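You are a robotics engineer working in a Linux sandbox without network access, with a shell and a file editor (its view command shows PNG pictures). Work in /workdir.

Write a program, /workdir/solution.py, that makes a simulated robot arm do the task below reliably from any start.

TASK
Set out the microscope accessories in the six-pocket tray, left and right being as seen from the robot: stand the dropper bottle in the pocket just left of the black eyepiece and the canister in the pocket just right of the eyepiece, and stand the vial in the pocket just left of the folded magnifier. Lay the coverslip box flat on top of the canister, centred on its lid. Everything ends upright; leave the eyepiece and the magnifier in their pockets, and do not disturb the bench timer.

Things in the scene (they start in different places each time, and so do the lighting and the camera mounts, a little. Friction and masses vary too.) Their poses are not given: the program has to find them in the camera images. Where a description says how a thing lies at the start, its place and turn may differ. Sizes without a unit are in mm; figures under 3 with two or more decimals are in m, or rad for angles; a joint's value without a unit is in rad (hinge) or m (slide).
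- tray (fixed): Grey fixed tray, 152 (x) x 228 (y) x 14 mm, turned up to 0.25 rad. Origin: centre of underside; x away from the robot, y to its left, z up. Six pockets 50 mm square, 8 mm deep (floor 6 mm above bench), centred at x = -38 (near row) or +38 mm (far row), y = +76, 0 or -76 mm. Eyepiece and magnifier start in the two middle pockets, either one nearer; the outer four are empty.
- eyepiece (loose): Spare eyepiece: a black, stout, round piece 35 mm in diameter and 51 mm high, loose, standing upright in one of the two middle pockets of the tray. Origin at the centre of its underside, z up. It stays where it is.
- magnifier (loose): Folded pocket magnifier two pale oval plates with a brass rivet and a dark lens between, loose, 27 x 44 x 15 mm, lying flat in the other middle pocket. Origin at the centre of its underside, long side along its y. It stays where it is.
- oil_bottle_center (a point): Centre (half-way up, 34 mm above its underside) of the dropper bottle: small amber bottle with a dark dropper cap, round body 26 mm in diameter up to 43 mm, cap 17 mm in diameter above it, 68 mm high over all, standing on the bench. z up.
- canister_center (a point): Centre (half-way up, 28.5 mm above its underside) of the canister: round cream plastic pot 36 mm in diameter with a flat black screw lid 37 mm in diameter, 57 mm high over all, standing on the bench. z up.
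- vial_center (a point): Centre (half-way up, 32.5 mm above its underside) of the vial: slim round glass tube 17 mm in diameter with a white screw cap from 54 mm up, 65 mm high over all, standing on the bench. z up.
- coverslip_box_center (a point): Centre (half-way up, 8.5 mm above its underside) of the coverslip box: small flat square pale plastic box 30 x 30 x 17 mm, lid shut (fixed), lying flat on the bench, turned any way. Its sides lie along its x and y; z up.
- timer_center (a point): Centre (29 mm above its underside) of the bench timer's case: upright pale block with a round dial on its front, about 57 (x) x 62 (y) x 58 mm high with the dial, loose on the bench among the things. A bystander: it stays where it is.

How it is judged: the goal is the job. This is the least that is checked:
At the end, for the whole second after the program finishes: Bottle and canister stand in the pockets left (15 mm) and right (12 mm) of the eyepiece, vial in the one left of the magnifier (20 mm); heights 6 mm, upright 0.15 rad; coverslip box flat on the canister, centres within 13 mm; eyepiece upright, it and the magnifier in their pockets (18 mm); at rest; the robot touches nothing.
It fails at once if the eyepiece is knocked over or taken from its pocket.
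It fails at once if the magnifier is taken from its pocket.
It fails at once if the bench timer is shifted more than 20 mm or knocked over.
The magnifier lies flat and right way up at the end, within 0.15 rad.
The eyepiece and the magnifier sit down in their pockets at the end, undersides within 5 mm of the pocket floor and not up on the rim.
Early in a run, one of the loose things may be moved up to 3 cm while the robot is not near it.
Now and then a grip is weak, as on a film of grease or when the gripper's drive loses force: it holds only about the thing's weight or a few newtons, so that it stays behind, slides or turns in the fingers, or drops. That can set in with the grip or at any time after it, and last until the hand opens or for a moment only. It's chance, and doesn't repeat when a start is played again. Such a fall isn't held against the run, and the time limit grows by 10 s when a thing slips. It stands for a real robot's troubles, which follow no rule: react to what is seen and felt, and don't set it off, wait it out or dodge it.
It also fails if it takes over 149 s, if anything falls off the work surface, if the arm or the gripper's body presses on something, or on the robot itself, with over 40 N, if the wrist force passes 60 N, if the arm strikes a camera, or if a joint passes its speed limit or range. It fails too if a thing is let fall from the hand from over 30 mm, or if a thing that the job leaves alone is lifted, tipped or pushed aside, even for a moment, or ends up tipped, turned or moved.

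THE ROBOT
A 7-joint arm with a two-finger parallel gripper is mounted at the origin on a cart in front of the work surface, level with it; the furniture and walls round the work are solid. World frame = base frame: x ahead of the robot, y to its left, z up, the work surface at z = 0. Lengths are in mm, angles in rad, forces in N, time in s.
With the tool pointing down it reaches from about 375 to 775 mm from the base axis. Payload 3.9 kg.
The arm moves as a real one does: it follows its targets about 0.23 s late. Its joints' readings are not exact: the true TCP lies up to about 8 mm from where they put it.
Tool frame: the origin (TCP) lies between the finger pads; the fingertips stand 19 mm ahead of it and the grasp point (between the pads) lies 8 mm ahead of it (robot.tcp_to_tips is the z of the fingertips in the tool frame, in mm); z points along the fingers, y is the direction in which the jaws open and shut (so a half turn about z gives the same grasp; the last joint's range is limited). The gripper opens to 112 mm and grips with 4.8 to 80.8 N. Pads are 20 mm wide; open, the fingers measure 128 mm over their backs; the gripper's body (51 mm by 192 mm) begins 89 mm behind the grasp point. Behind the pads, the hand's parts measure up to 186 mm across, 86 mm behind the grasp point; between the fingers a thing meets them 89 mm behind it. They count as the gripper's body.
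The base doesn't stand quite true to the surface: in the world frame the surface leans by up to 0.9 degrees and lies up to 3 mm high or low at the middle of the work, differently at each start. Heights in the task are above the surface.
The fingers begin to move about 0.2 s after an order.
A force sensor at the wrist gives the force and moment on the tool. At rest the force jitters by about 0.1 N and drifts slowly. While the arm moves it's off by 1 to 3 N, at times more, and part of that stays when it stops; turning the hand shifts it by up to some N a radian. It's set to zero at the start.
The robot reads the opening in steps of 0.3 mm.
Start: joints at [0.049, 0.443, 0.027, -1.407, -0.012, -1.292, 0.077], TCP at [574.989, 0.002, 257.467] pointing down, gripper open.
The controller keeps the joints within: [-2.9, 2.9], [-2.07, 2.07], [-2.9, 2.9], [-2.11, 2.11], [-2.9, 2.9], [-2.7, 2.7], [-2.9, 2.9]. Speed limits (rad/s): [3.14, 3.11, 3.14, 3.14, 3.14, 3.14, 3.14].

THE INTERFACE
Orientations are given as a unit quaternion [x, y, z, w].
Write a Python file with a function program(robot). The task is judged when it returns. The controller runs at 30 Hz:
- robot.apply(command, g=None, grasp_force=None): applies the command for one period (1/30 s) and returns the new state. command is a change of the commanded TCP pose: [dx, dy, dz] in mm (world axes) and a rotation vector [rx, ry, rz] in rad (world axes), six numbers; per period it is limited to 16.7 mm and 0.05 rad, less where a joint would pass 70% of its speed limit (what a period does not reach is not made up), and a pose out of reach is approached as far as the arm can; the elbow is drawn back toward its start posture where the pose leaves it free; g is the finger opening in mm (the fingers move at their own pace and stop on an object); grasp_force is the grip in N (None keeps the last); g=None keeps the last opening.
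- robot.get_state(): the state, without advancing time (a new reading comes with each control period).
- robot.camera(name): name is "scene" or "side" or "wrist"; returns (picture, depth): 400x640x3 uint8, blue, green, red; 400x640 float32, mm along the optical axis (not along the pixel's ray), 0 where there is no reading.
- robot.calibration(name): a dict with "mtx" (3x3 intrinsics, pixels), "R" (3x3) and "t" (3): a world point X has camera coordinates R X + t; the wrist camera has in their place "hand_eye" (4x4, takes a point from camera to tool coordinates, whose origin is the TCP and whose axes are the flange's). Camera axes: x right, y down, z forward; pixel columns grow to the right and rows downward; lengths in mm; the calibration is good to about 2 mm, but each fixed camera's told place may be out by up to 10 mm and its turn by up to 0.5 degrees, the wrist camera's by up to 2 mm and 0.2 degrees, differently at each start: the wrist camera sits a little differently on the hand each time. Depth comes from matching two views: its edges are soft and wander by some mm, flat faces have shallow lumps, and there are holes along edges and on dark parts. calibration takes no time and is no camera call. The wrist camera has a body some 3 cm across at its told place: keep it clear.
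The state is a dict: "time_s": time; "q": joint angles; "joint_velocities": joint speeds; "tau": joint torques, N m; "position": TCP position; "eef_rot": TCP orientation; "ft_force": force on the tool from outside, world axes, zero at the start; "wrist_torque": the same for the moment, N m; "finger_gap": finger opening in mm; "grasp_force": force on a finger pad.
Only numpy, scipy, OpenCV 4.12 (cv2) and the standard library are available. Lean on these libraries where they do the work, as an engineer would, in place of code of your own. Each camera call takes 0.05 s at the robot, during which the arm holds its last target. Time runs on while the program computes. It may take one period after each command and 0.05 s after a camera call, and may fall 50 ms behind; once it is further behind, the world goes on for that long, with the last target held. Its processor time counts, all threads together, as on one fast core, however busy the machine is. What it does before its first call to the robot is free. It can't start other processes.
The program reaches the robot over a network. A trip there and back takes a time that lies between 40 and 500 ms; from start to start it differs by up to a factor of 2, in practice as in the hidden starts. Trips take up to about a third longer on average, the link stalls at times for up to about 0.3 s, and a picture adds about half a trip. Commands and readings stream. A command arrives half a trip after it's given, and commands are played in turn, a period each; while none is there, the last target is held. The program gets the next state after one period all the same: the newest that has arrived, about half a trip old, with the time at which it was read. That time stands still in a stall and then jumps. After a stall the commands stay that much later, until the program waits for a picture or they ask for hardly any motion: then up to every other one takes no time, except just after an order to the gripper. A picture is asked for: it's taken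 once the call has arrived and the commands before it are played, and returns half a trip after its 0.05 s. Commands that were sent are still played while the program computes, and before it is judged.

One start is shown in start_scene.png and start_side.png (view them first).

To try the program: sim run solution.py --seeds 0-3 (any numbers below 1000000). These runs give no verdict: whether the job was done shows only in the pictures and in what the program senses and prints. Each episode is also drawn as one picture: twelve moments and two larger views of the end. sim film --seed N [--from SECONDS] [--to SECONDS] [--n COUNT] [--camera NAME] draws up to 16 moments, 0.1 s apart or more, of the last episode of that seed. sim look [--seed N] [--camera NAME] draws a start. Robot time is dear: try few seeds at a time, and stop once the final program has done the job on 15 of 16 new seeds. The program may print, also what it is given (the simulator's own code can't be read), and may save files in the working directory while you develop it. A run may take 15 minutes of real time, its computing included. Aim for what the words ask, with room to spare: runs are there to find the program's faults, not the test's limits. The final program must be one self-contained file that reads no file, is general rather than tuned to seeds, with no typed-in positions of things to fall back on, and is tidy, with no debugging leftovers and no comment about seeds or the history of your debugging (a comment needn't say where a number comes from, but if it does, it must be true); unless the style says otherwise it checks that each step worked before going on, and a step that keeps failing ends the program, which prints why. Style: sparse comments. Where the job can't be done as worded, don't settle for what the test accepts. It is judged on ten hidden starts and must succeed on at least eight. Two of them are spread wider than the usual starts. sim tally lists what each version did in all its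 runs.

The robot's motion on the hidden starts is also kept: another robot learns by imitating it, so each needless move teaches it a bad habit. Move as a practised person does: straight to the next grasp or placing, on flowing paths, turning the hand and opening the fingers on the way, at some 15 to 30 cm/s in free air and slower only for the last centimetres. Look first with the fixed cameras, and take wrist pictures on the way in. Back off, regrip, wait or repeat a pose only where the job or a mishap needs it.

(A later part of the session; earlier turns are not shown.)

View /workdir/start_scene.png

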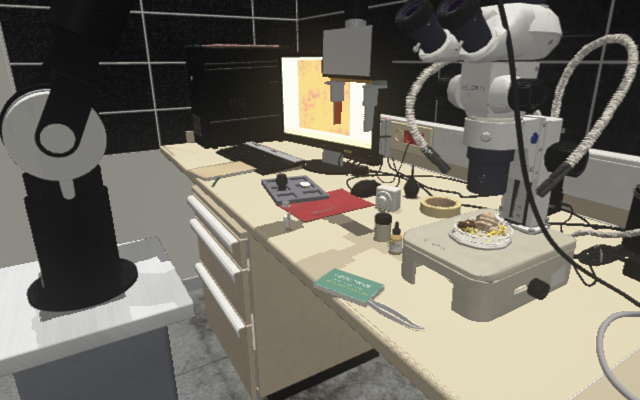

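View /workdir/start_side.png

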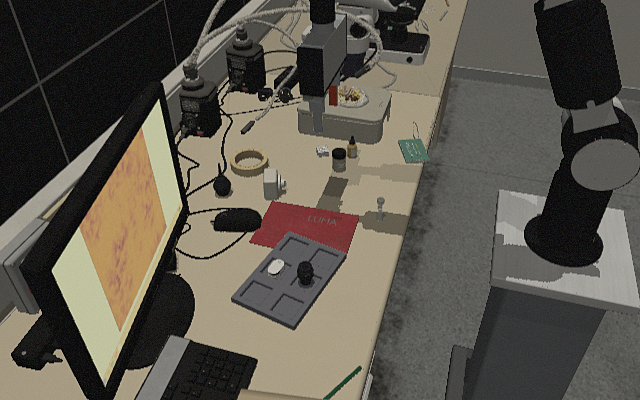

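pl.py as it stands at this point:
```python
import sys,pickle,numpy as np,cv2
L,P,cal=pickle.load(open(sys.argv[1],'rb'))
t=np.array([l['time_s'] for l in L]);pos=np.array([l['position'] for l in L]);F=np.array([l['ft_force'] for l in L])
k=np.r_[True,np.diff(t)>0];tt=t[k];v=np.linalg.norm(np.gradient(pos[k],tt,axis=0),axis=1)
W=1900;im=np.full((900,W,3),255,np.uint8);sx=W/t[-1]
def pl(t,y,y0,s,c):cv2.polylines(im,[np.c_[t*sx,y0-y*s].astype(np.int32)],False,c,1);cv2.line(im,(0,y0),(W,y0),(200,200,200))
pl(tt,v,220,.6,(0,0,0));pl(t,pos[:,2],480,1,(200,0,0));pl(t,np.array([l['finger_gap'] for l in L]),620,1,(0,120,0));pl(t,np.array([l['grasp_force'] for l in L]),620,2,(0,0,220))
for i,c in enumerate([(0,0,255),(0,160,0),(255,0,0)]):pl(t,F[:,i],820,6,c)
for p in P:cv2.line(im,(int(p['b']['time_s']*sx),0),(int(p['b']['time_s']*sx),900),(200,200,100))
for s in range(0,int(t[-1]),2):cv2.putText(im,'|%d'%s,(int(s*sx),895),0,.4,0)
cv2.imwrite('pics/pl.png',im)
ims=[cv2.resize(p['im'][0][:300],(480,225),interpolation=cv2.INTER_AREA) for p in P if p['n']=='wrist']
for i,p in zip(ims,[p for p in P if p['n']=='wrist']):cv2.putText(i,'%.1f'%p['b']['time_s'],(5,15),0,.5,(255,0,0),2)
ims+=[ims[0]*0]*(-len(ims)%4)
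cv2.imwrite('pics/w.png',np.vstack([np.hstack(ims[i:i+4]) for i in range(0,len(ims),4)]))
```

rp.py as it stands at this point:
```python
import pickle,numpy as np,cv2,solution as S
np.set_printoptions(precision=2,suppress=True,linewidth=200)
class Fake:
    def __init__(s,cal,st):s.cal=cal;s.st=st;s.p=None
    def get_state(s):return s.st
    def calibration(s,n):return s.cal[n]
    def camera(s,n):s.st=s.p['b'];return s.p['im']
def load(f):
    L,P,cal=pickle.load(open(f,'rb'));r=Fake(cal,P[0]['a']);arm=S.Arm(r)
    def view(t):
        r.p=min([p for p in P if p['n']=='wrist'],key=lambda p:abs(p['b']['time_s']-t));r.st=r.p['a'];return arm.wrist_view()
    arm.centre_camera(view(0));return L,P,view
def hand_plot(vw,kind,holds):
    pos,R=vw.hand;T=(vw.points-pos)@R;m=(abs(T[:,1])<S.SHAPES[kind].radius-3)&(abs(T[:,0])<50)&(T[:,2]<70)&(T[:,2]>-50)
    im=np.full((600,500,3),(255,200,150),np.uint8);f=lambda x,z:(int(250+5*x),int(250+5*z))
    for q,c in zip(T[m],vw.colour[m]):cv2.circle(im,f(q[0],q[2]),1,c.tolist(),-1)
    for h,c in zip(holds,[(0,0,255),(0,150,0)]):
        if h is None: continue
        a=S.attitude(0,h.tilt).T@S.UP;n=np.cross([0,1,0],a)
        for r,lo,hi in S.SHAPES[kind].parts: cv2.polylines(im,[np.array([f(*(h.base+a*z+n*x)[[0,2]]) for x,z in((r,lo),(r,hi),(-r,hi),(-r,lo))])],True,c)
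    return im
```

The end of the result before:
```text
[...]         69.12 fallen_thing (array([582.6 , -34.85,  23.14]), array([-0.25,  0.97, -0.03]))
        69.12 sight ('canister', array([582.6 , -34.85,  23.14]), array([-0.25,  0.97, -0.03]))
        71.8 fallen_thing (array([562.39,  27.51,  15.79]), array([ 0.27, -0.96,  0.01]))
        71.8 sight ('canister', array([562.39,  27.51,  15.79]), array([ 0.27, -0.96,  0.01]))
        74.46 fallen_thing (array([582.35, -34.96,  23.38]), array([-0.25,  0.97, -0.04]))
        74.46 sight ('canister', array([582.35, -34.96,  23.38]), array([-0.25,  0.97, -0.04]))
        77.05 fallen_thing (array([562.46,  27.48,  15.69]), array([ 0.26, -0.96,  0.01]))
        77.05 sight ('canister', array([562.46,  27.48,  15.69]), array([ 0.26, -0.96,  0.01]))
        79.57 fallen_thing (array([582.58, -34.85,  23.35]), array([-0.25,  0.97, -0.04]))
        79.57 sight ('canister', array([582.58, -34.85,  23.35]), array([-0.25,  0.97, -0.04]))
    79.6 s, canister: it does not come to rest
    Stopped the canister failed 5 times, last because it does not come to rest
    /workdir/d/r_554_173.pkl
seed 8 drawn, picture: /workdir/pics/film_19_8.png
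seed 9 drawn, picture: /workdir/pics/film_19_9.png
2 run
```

```bash
cd /workdir; python3 pl.py d/r_484_296.pkl; cp pics/w.png pics/w8.png; python3 pl.py d/r_554_173.pkl; sim film --seed 9 --from 29 --to 38 --n 12 --camera side; python3 - <<'E'
from rp import *
L,P,view=load('d/r_554_173.pkl')
for l in L[::6]:
    if 29.8<l['time_s']<37.5: print(round(l['time_s'],2),l['cmd'],l['position'],l['q'],l['ft_force'].round(0))
E
```

View /workdir/pics/w8.png

View /workdir/pics/w.png

```text
picture: /workdir/pics/part_1_9.png
29.82 [521.96 115.48  39.75   1.71   0.53] [522.24 117.1   40.69] [ 0.66  0.78 -0.13 -1.71 -0.49 -0.95 -0.81] [-0.  0. -0.]
30.03 [521.96 115.48  39.75   1.71   0.53] [523.41 114.7   41.09] [ 0.66  0.78 -0.14 -1.71 -0.49 -0.95 -0.81] [-0.  1. -1.]
30.22 [521.96 115.48  46.77   1.71   0.53] [522.9  112.85  40.81] [ 0.66  0.78 -0.14 -1.71 -0.48 -0.95 -0.81] [0. 1. 2.]
30.43 [521.96 115.48  77.08   1.71   0.53] [521.59 112.78  40.89] [ 0.67  0.78 -0.15 -1.71 -0.47 -0.95 -0.82] [1. 0. 0.]
30.62 [522.58 111.4  128.54   1.71   0.51] [520.24 113.71  57.05] [ 0.67  0.76 -0.15 -1.7  -0.46 -0.98 -0.84] [ 0.  0. -2.]
30.82 [525.66  90.95 142.23   1.71   0.32] [521.88 115.72 100.11] [ 0.67  0.69 -0.15 -1.68 -0.44 -1.05 -0.9 ] [ 0.  2. -0.]
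31.02 [528.93  69.32 142.23   1.71   0.09] [524.1  103.63 133.39] [ 0.57  0.58 -0.12 -1.68 -0.34 -1.05 -1.05] [0. 2. 0.]
31.23 [532.19  47.69 142.23   1.71  -0.13] [525.82  82.8  140.84] [ 0.38  0.51 -0.06 -1.69 -0.17 -1.   -1.29] [-0.  1. -0.]
31.43 [535.46  26.07 142.23   1.71  -0.35] [526.7   59.86 139.56] [ 0.14  0.48  0.02 -1.68  0.05 -1.   -1.58] [-1.  0. -0.]
31.62 [538.51   5.83 142.23   1.71  -0.57] [531.25  39.17 144.22] [-0.08  0.49  0.1  -1.65  0.24 -1.06 -1.83] [ 0.  1. -1.]
31.82 [540.52  -7.48 142.23   1.71  -0.72] [535.31  18.04 144.02] [-0.28  0.56  0.16 -1.58  0.39 -1.18 -2.03] [-1.  0. -0.]
32.02 [541.37 -13.1  142.23   1.71  -0.79] [538.86   0.61 143.82] [-0.42  0.64  0.22 -1.52  0.49 -1.29 -2.15] [-0. -0. -1.]
32.23 [541.41 -13.34 142.23   1.71  -0.8 ] [540.85  -9.76 144.03] [-0.5   0.69  0.25 -1.48  0.53 -1.36 -2.2 ] [-1. -0. -1.]
32.42 [541.41 -13.34 142.23   1.71  -0.8 ] [541.59 -12.23 143.64] [-0.52  0.71  0.27 -1.47  0.54 -1.38 -2.21] [-0.  0. -1.]
32.63 [541.41 -13.34 142.23   1.71  -0.8 ] [541.76 -12.86 143.39] [-0.53  0.72  0.27 -1.46  0.54 -1.38 -2.21] [-1.  0. -0.]
33.04 [541.24 -12.15 142.24   1.69  -0.8 ] [542.19 -12.82 143.54] [-0.54  0.72  0.28 -1.46  0.54 -1.38 -2.21] [-0.  0. -0.]
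33.24 [540.44  -6.33 142.3    1.54  -0.8 ] [542.19 -12.97 141.97] [-0.54  0.72  0.28 -1.47  0.54 -1.38 -2.21] [ 0. -1. -1.]
33.44 [539.3    1.88 142.38   1.3   -0.8 ] [541.78  -5.61 140.24] [-0.55  0.69  0.27 -1.54  0.61 -1.3  -2.19] [-0. -0. -1.]
33.64 [538.16  10.09 142.46   1.06  -0.8 ] [541.44   2.21 141.23] [-0.56  0.61  0.23 -1.68  0.73 -1.16 -2.15] [-0. -0. -1.]
33.85 [537.03  18.31 142.54   0.82  -0.8 ] [541.54   8.27 142.25] [-0.55  0.52  0.2  -1.84  0.9  -0.98 -2.13] [-0. -0.  0.]
34.04 [535.89  26.52 142.62   0.58  -0.8 ] [541.97  15.66 143.14] [-0.53  0.44  0.18 -1.99  1.09 -0.81 -2.12] [-0. -0. -0.]
34.24 [534.76  34.73 142.69   0.34  -0.8 ] [539.32  23.95 141.58] [-0.33  0.4  -0.03 -2.08  1.35 -0.71 -2.15] [-0. -1. -3.]
34.44 [533.62  42.94 142.77   0.1   -0.8 ] [535.42  27.7  137.92] [ 0.04  0.46 -0.42 -2.1   1.6  -0.75 -2.17] [-0. -0.  0.]
34.64 [532.48  51.16 142.85  -0.14  -0.8 ] [528.27  28.9  123.74] [ 0.39  0.66 -0.85 -2.11  1.81 -0.94 -2.09] [-1.  1. -0.]
34.85 [531.35  59.37 142.93  -0.38  -0.8 ] [532.36  16.94 113.6 ] [ 0.65  0.96 -1.22 -2.11  1.98 -1.13 -1.83] [ 0. -4. -2.]
35.04 [530.21  67.58 143.01  -0.62  -0.8 ] [541.1   30.67 119.94] [ 0.86  1.05 -1.33 -2.11  2.04 -1.01 -1.53] [ 0. -0. -0.]
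35.24 [529.08  75.79 143.09  -0.86  -0.8 ] [539.82  40.01 120.67] [ 1.04  1.11 -1.37 -2.09  1.99 -0.79 -1.14] [ 0.  1. -0.]
35.44 [527.94  84.   143.17  -1.11  -0.8 ] [537.73  47.55 120.39] [ 1.16  1.17 -1.38 -2.03  1.81 -0.64 -0.71] [-1.  0. -0.]
35.64 [526.84  91.95 135.06  -1.34  -0.8 ] [539.41  52.06 122.75] [ 1.22  1.28 -1.42 -1.96  1.61 -0.63 -0.27] [-1. -1. -0.]
35.84 [526.58  93.85  88.68  -1.43  -0.8 ] [541.45  58.89 121.55] [ 1.25  1.43 -1.5  -1.87  1.42 -0.73  0.16] [-0.  1.  1.]
36.04 [526.58  93.85  59.15  -1.43  -0.8 ] [541.09  62.03  96.51] [ 1.25  1.52 -1.49 -1.8   1.31 -0.77  0.45] [-1.  1.  0.]
36.25 [526.58  93.85  49.45  -1.43  -0.8 ] [539.15  61.83  58.93] [ 1.26  1.54 -1.39 -1.8   1.26 -0.7   0.56] [-0.  0.  0.]
36.44 [539.31  61.31  55.8   -1.43  -0.8 ] [542.64  59.19  46.1 ] [ 1.26  1.52 -1.33 -1.8   1.21 -0.62  0.62] [-4. -3. 20.]
36.65 [539.31  61.31  55.8   -1.43  -0.8 ] [550.26  46.6   40.27] [ 1.22  1.45 -1.25 -1.8   1.15 -0.53  0.62] [-1. -0.  5.]
37.23 [539.31  61.31  57.78  -1.43  -0.8 ] [552.82  35.6   40.42] [ 1.19  1.36 -1.16 -1.82  1.02 -0.43  0.68] [-0.  0.  0.]
37.42 [539.31  61.31  73.24  -1.43  -0.8 ] [553.    34.91  41.47] [ 1.18  1.35 -1.15 -1.82  1.   -0.42  0.7 ] [-0. -0. -0.]
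```

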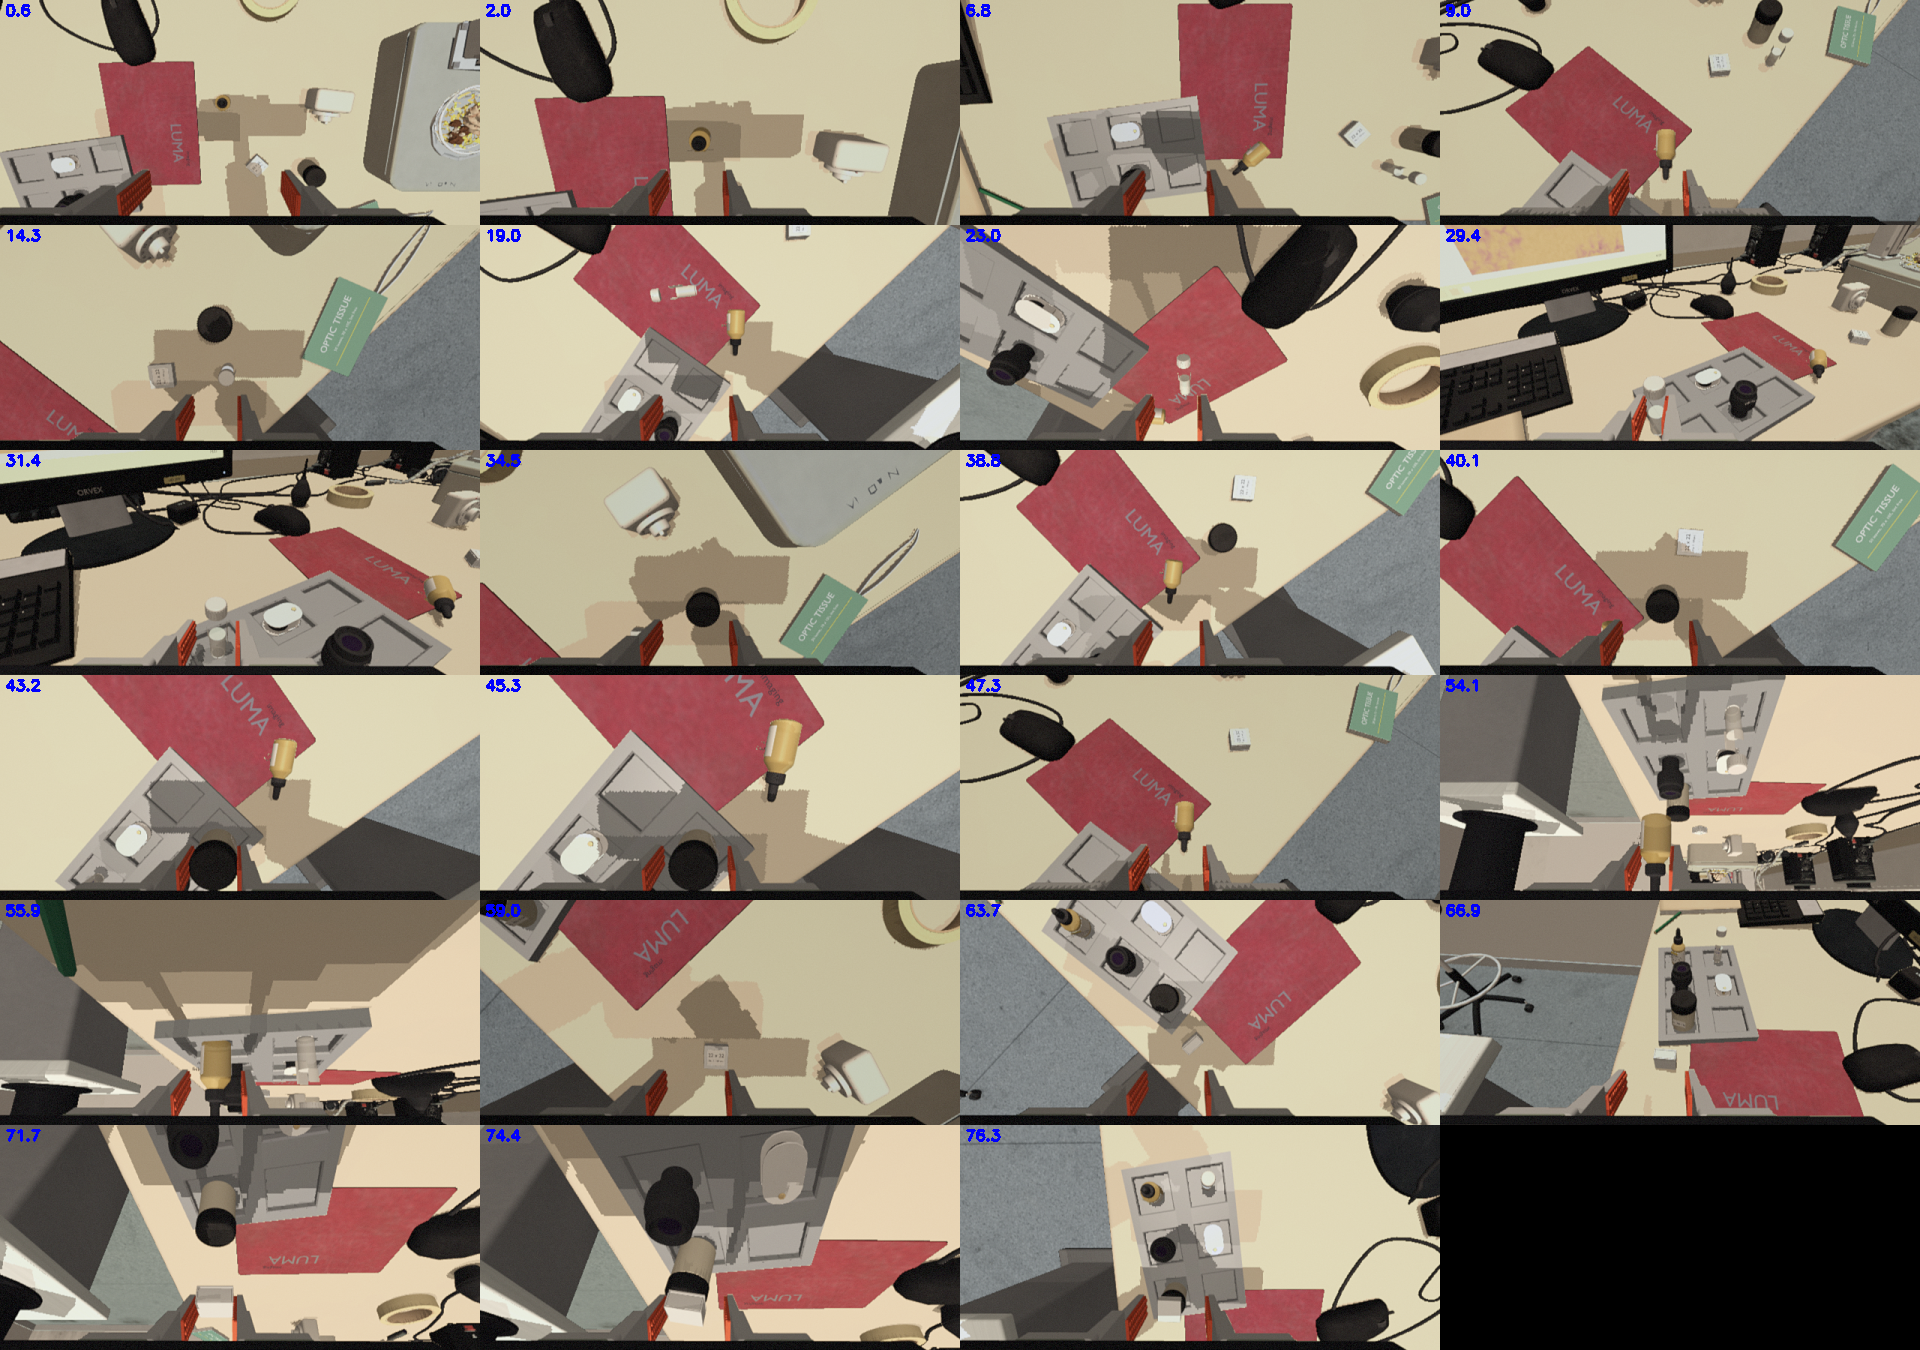

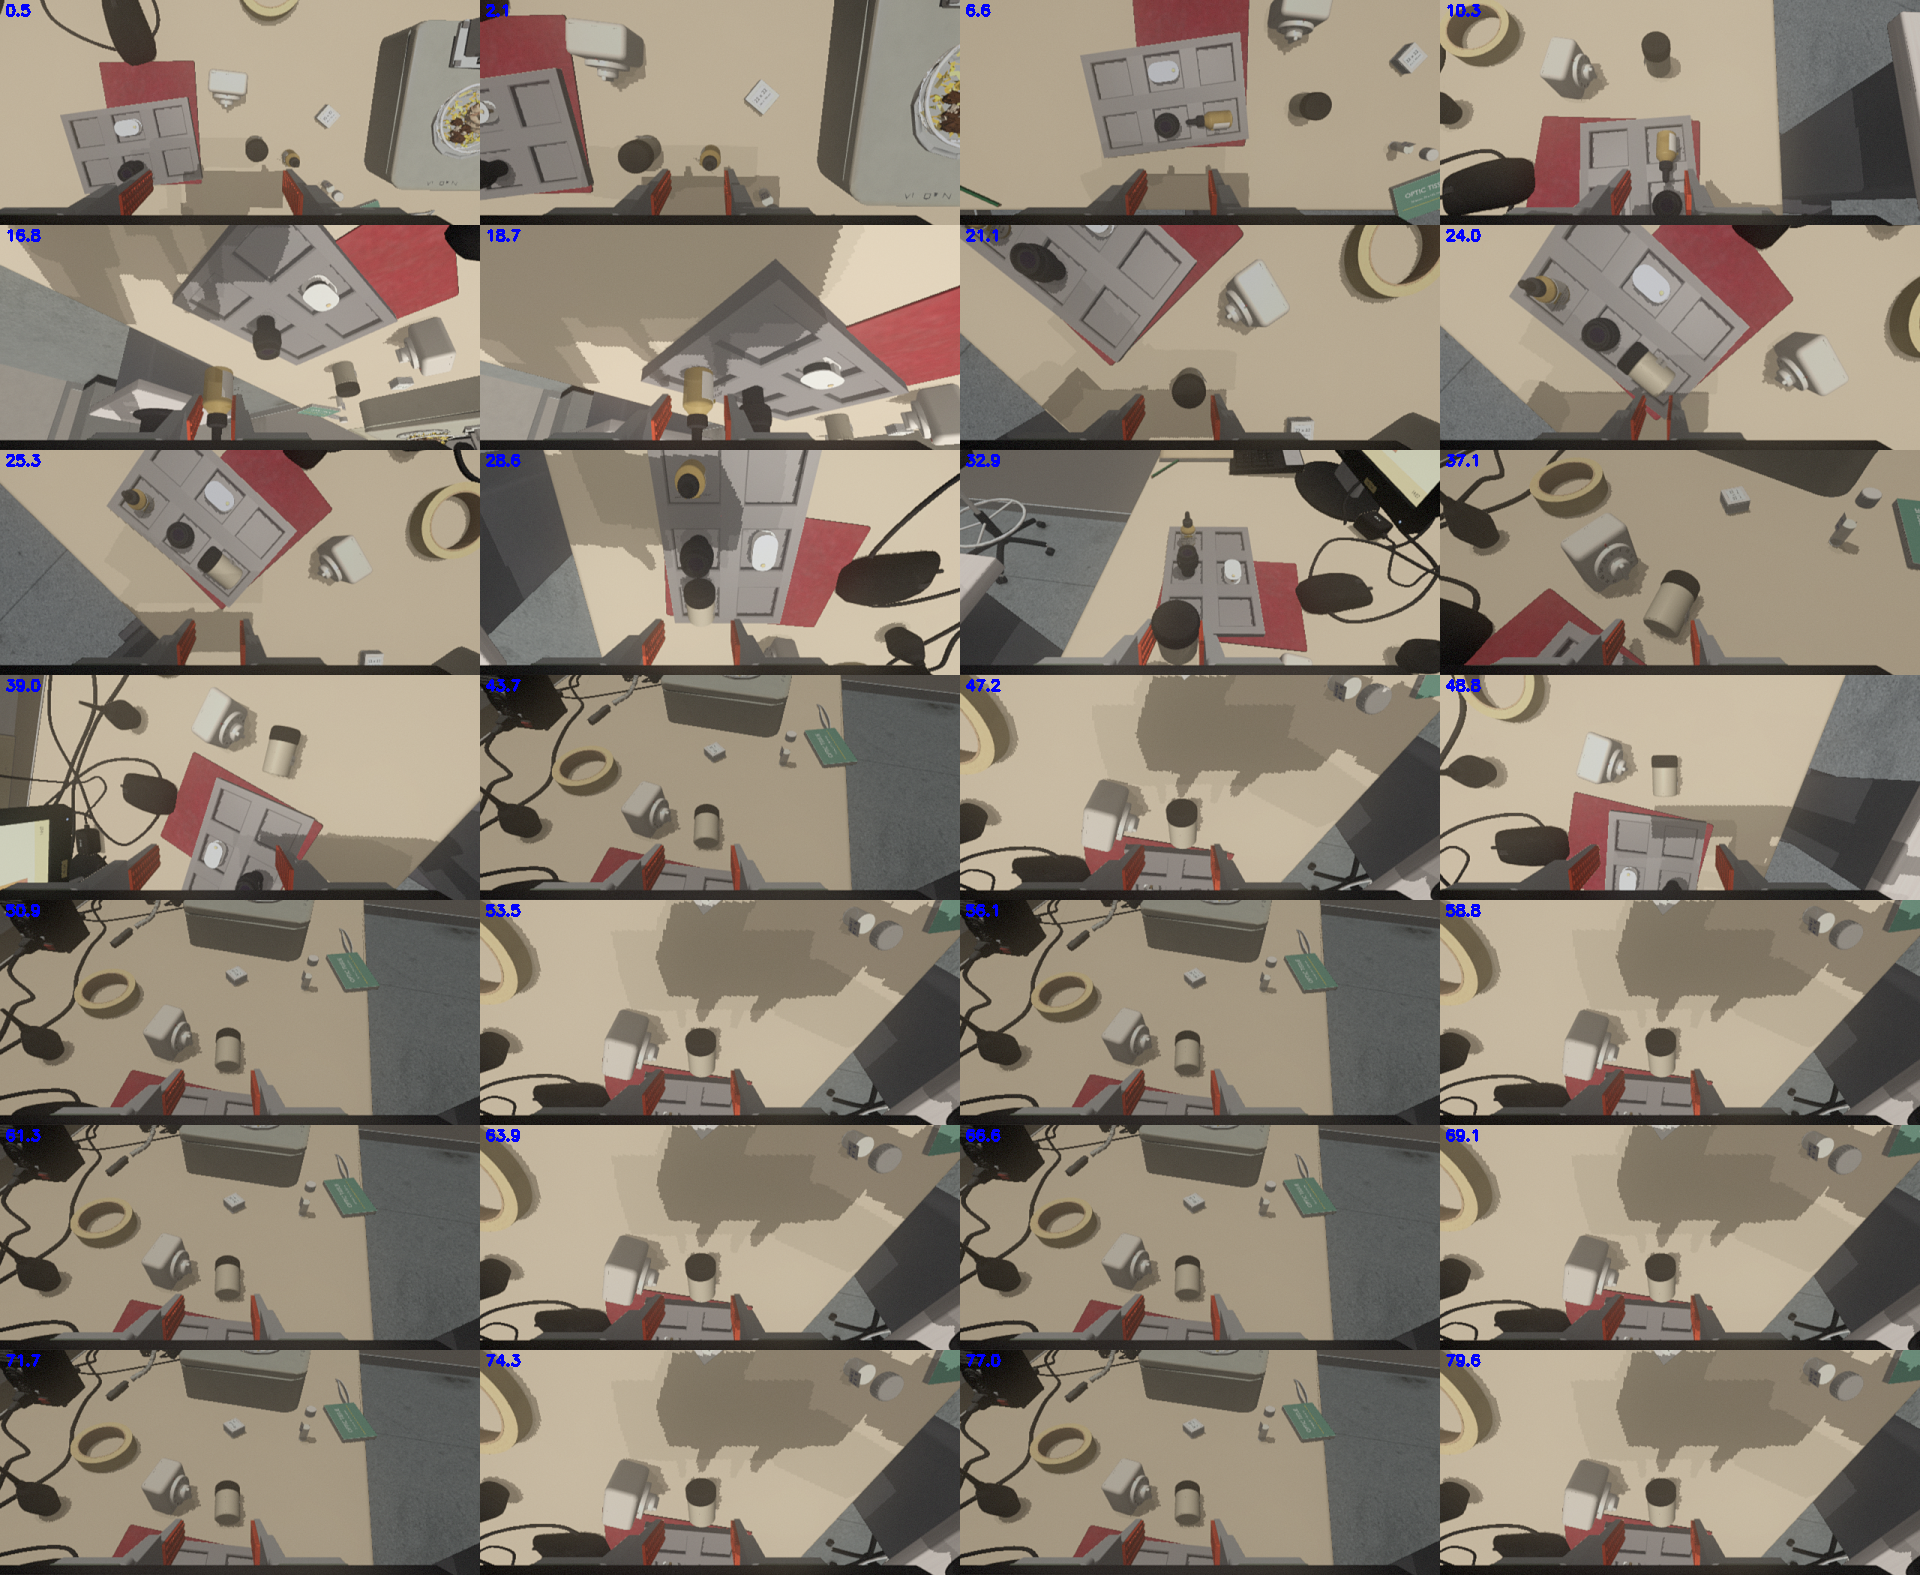

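```bash
cd /workdir; python3 - <<'E'
from rp import *
L,P,view=load('d/r_484_296.pkl')
for l in L[::2]:
    if 72.5<l['time_s']<74.3: print(round(l['time_s'],2),l['cmd'][:3],l['position'],l['ft_force'],round(l['finger_gap'],1),round(l['grasp_force'],1))
ims=[]
for t,(u,v) in((59,(312,207)),(63.7,(310,188)),(66.9,(300,212)),(71.7,(285,235)),(74.4,(300,235)),(76.3,(280,235))):
    p=min(P,key=lambda p:abs(p['b']['time_s']-t));ims.append(cv2.resize(p['im'][0][v-40:v+40,u-40:u+40],(320,320),interpolation=cv2.INTER_CUBIC))
e=cv2.imread('pics/film_19_8.png')[675:];e=cv2.resize(e,(1920,720))
hp=[hand_plot(view(t),'box',[S.Hold(np.array([9.,0,19.7]),.77,30)]) for t in(71.7,74.4)]
cv2.imwrite('pics/h.png',np.vstack([np.hstack(ims),e,np.hstack(hp+[np.zeros((600,920,3),np.uint8)])]))
E
```

View /workdir/pics/h.png

```text
72.51 [456.15 223.01  84.94] [456.11 221.28  92.92] [ 0.75  0.41 -0.26] 30.4 11.0
72.58 [456.15 223.01  84.78] [456.29 221.86  89.88] [ 1.05  0.58 -0.34] 30.4 11.0
72.64 [456.15 223.01  84.62] [456.39 222.28  87.69] [ 1.16  0.62 -0.54] 30.4 11.0
72.72 [456.15 223.01  84.46] [456.43 222.64  86.18] [ 1.25  0.54 -0.36] 30.4 11.0
72.78 [456.15 223.01  84.3 ] [456.43 222.88  85.43] [ 1.13  0.57 -0.22] 30.4 11.0
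72.85 [456.15 223.01  84.14] [456.37 223.16  84.79] [1.07 0.26 0.41] 30.4 11.0
72.91 [456.15 223.01  83.98] [456.3  223.26  84.53] [1.1  0.3  1.23] 30.4 11.0
72.97 [456.15 223.01  83.82] [456.29 223.38  84.26] [1.19 0.12 1.26] 30.4 11.0
73.05 [456.15 223.01  83.66] [456.29 223.56  83.89] [1.65 0.07 1.35] 30.4 11.0
73.11 [456.15 223.01  83.5 ] [456.07 223.8   83.46] [1.62 0.37 1.11] 30.4 11.0
73.17 [456.15 223.01  83.34] [455.95 223.98  83.1 ] [1.4  0.28 1.18] 30.4 11.0
73.24 [456.15 223.01  83.18] [455.84 224.12  82.8 ] [1.55 0.37 1.25] 30.4 11.0
73.31 [456.15 223.01  83.02] [455.76 224.23  82.55] [1.82 0.33 1.85] 30.4 11.2
73.38 [456.15 223.01  82.86] [455.7  224.33  82.35] [1.72 0.36 2.24] 30.4 11.4
73.44 [456.15 223.01  82.62] [455.71 224.24  82.2 ] [1.19 1.17 2.31] 30.4 11.3
73.51 [456.15 223.01  82.3 ] [455.8  223.93  82.19] [1.38 0.82 2.05] 30.4 11.6
73.58 [456.15 223.01  81.98] [456.01 223.59  82.18] [1.4  0.76 2.14] 30.4 11.8
73.63 [456.15 223.01  81.66] [456.1  223.34  82.16] [1.29 0.81 2.81] 30.4 11.9
73.71 [456.15 223.01  81.34] [456.18 223.12  82.09] [1.21 1.13 3.78] 30.4 12.1
73.78 [456.15 223.01  81.02] [456.24 222.98  81.97] [1.45 1.2  4.73] 30.4 12.5
73.84 [456.27 222.91  81.91] [456.31 222.83  81.84] [1.49 1.11 6.05] 30.4 13.0
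73.9 [456.27 222.91  81.91] [456.36 222.7   81.75] [1.74 1.15 6.8 ] 30.4 13.5
73.97 [456.27 222.91  81.91] [456.4  222.53  81.65] [1.78 1.29 7.75] 30.4 13.9
74.04 [456.27 222.91  81.91] [456.45 222.43  81.67] [1.64 0.88 6.6 ] 30.4 13.7
74.11 [456.27 222.91  81.91] [456.5  222.38  81.7 ] [1.46 0.8  6.05] 30.4 13.7
74.17 [456.27 222.91  81.91] [456.4  222.41  81.62] [1.32 0.6  5.22] 33.9 2.5
74.24 [456.27 222.91  81.91] [456.21 222.57  81.44] [1.1  0.65 4.02] 40.9 1.9
```

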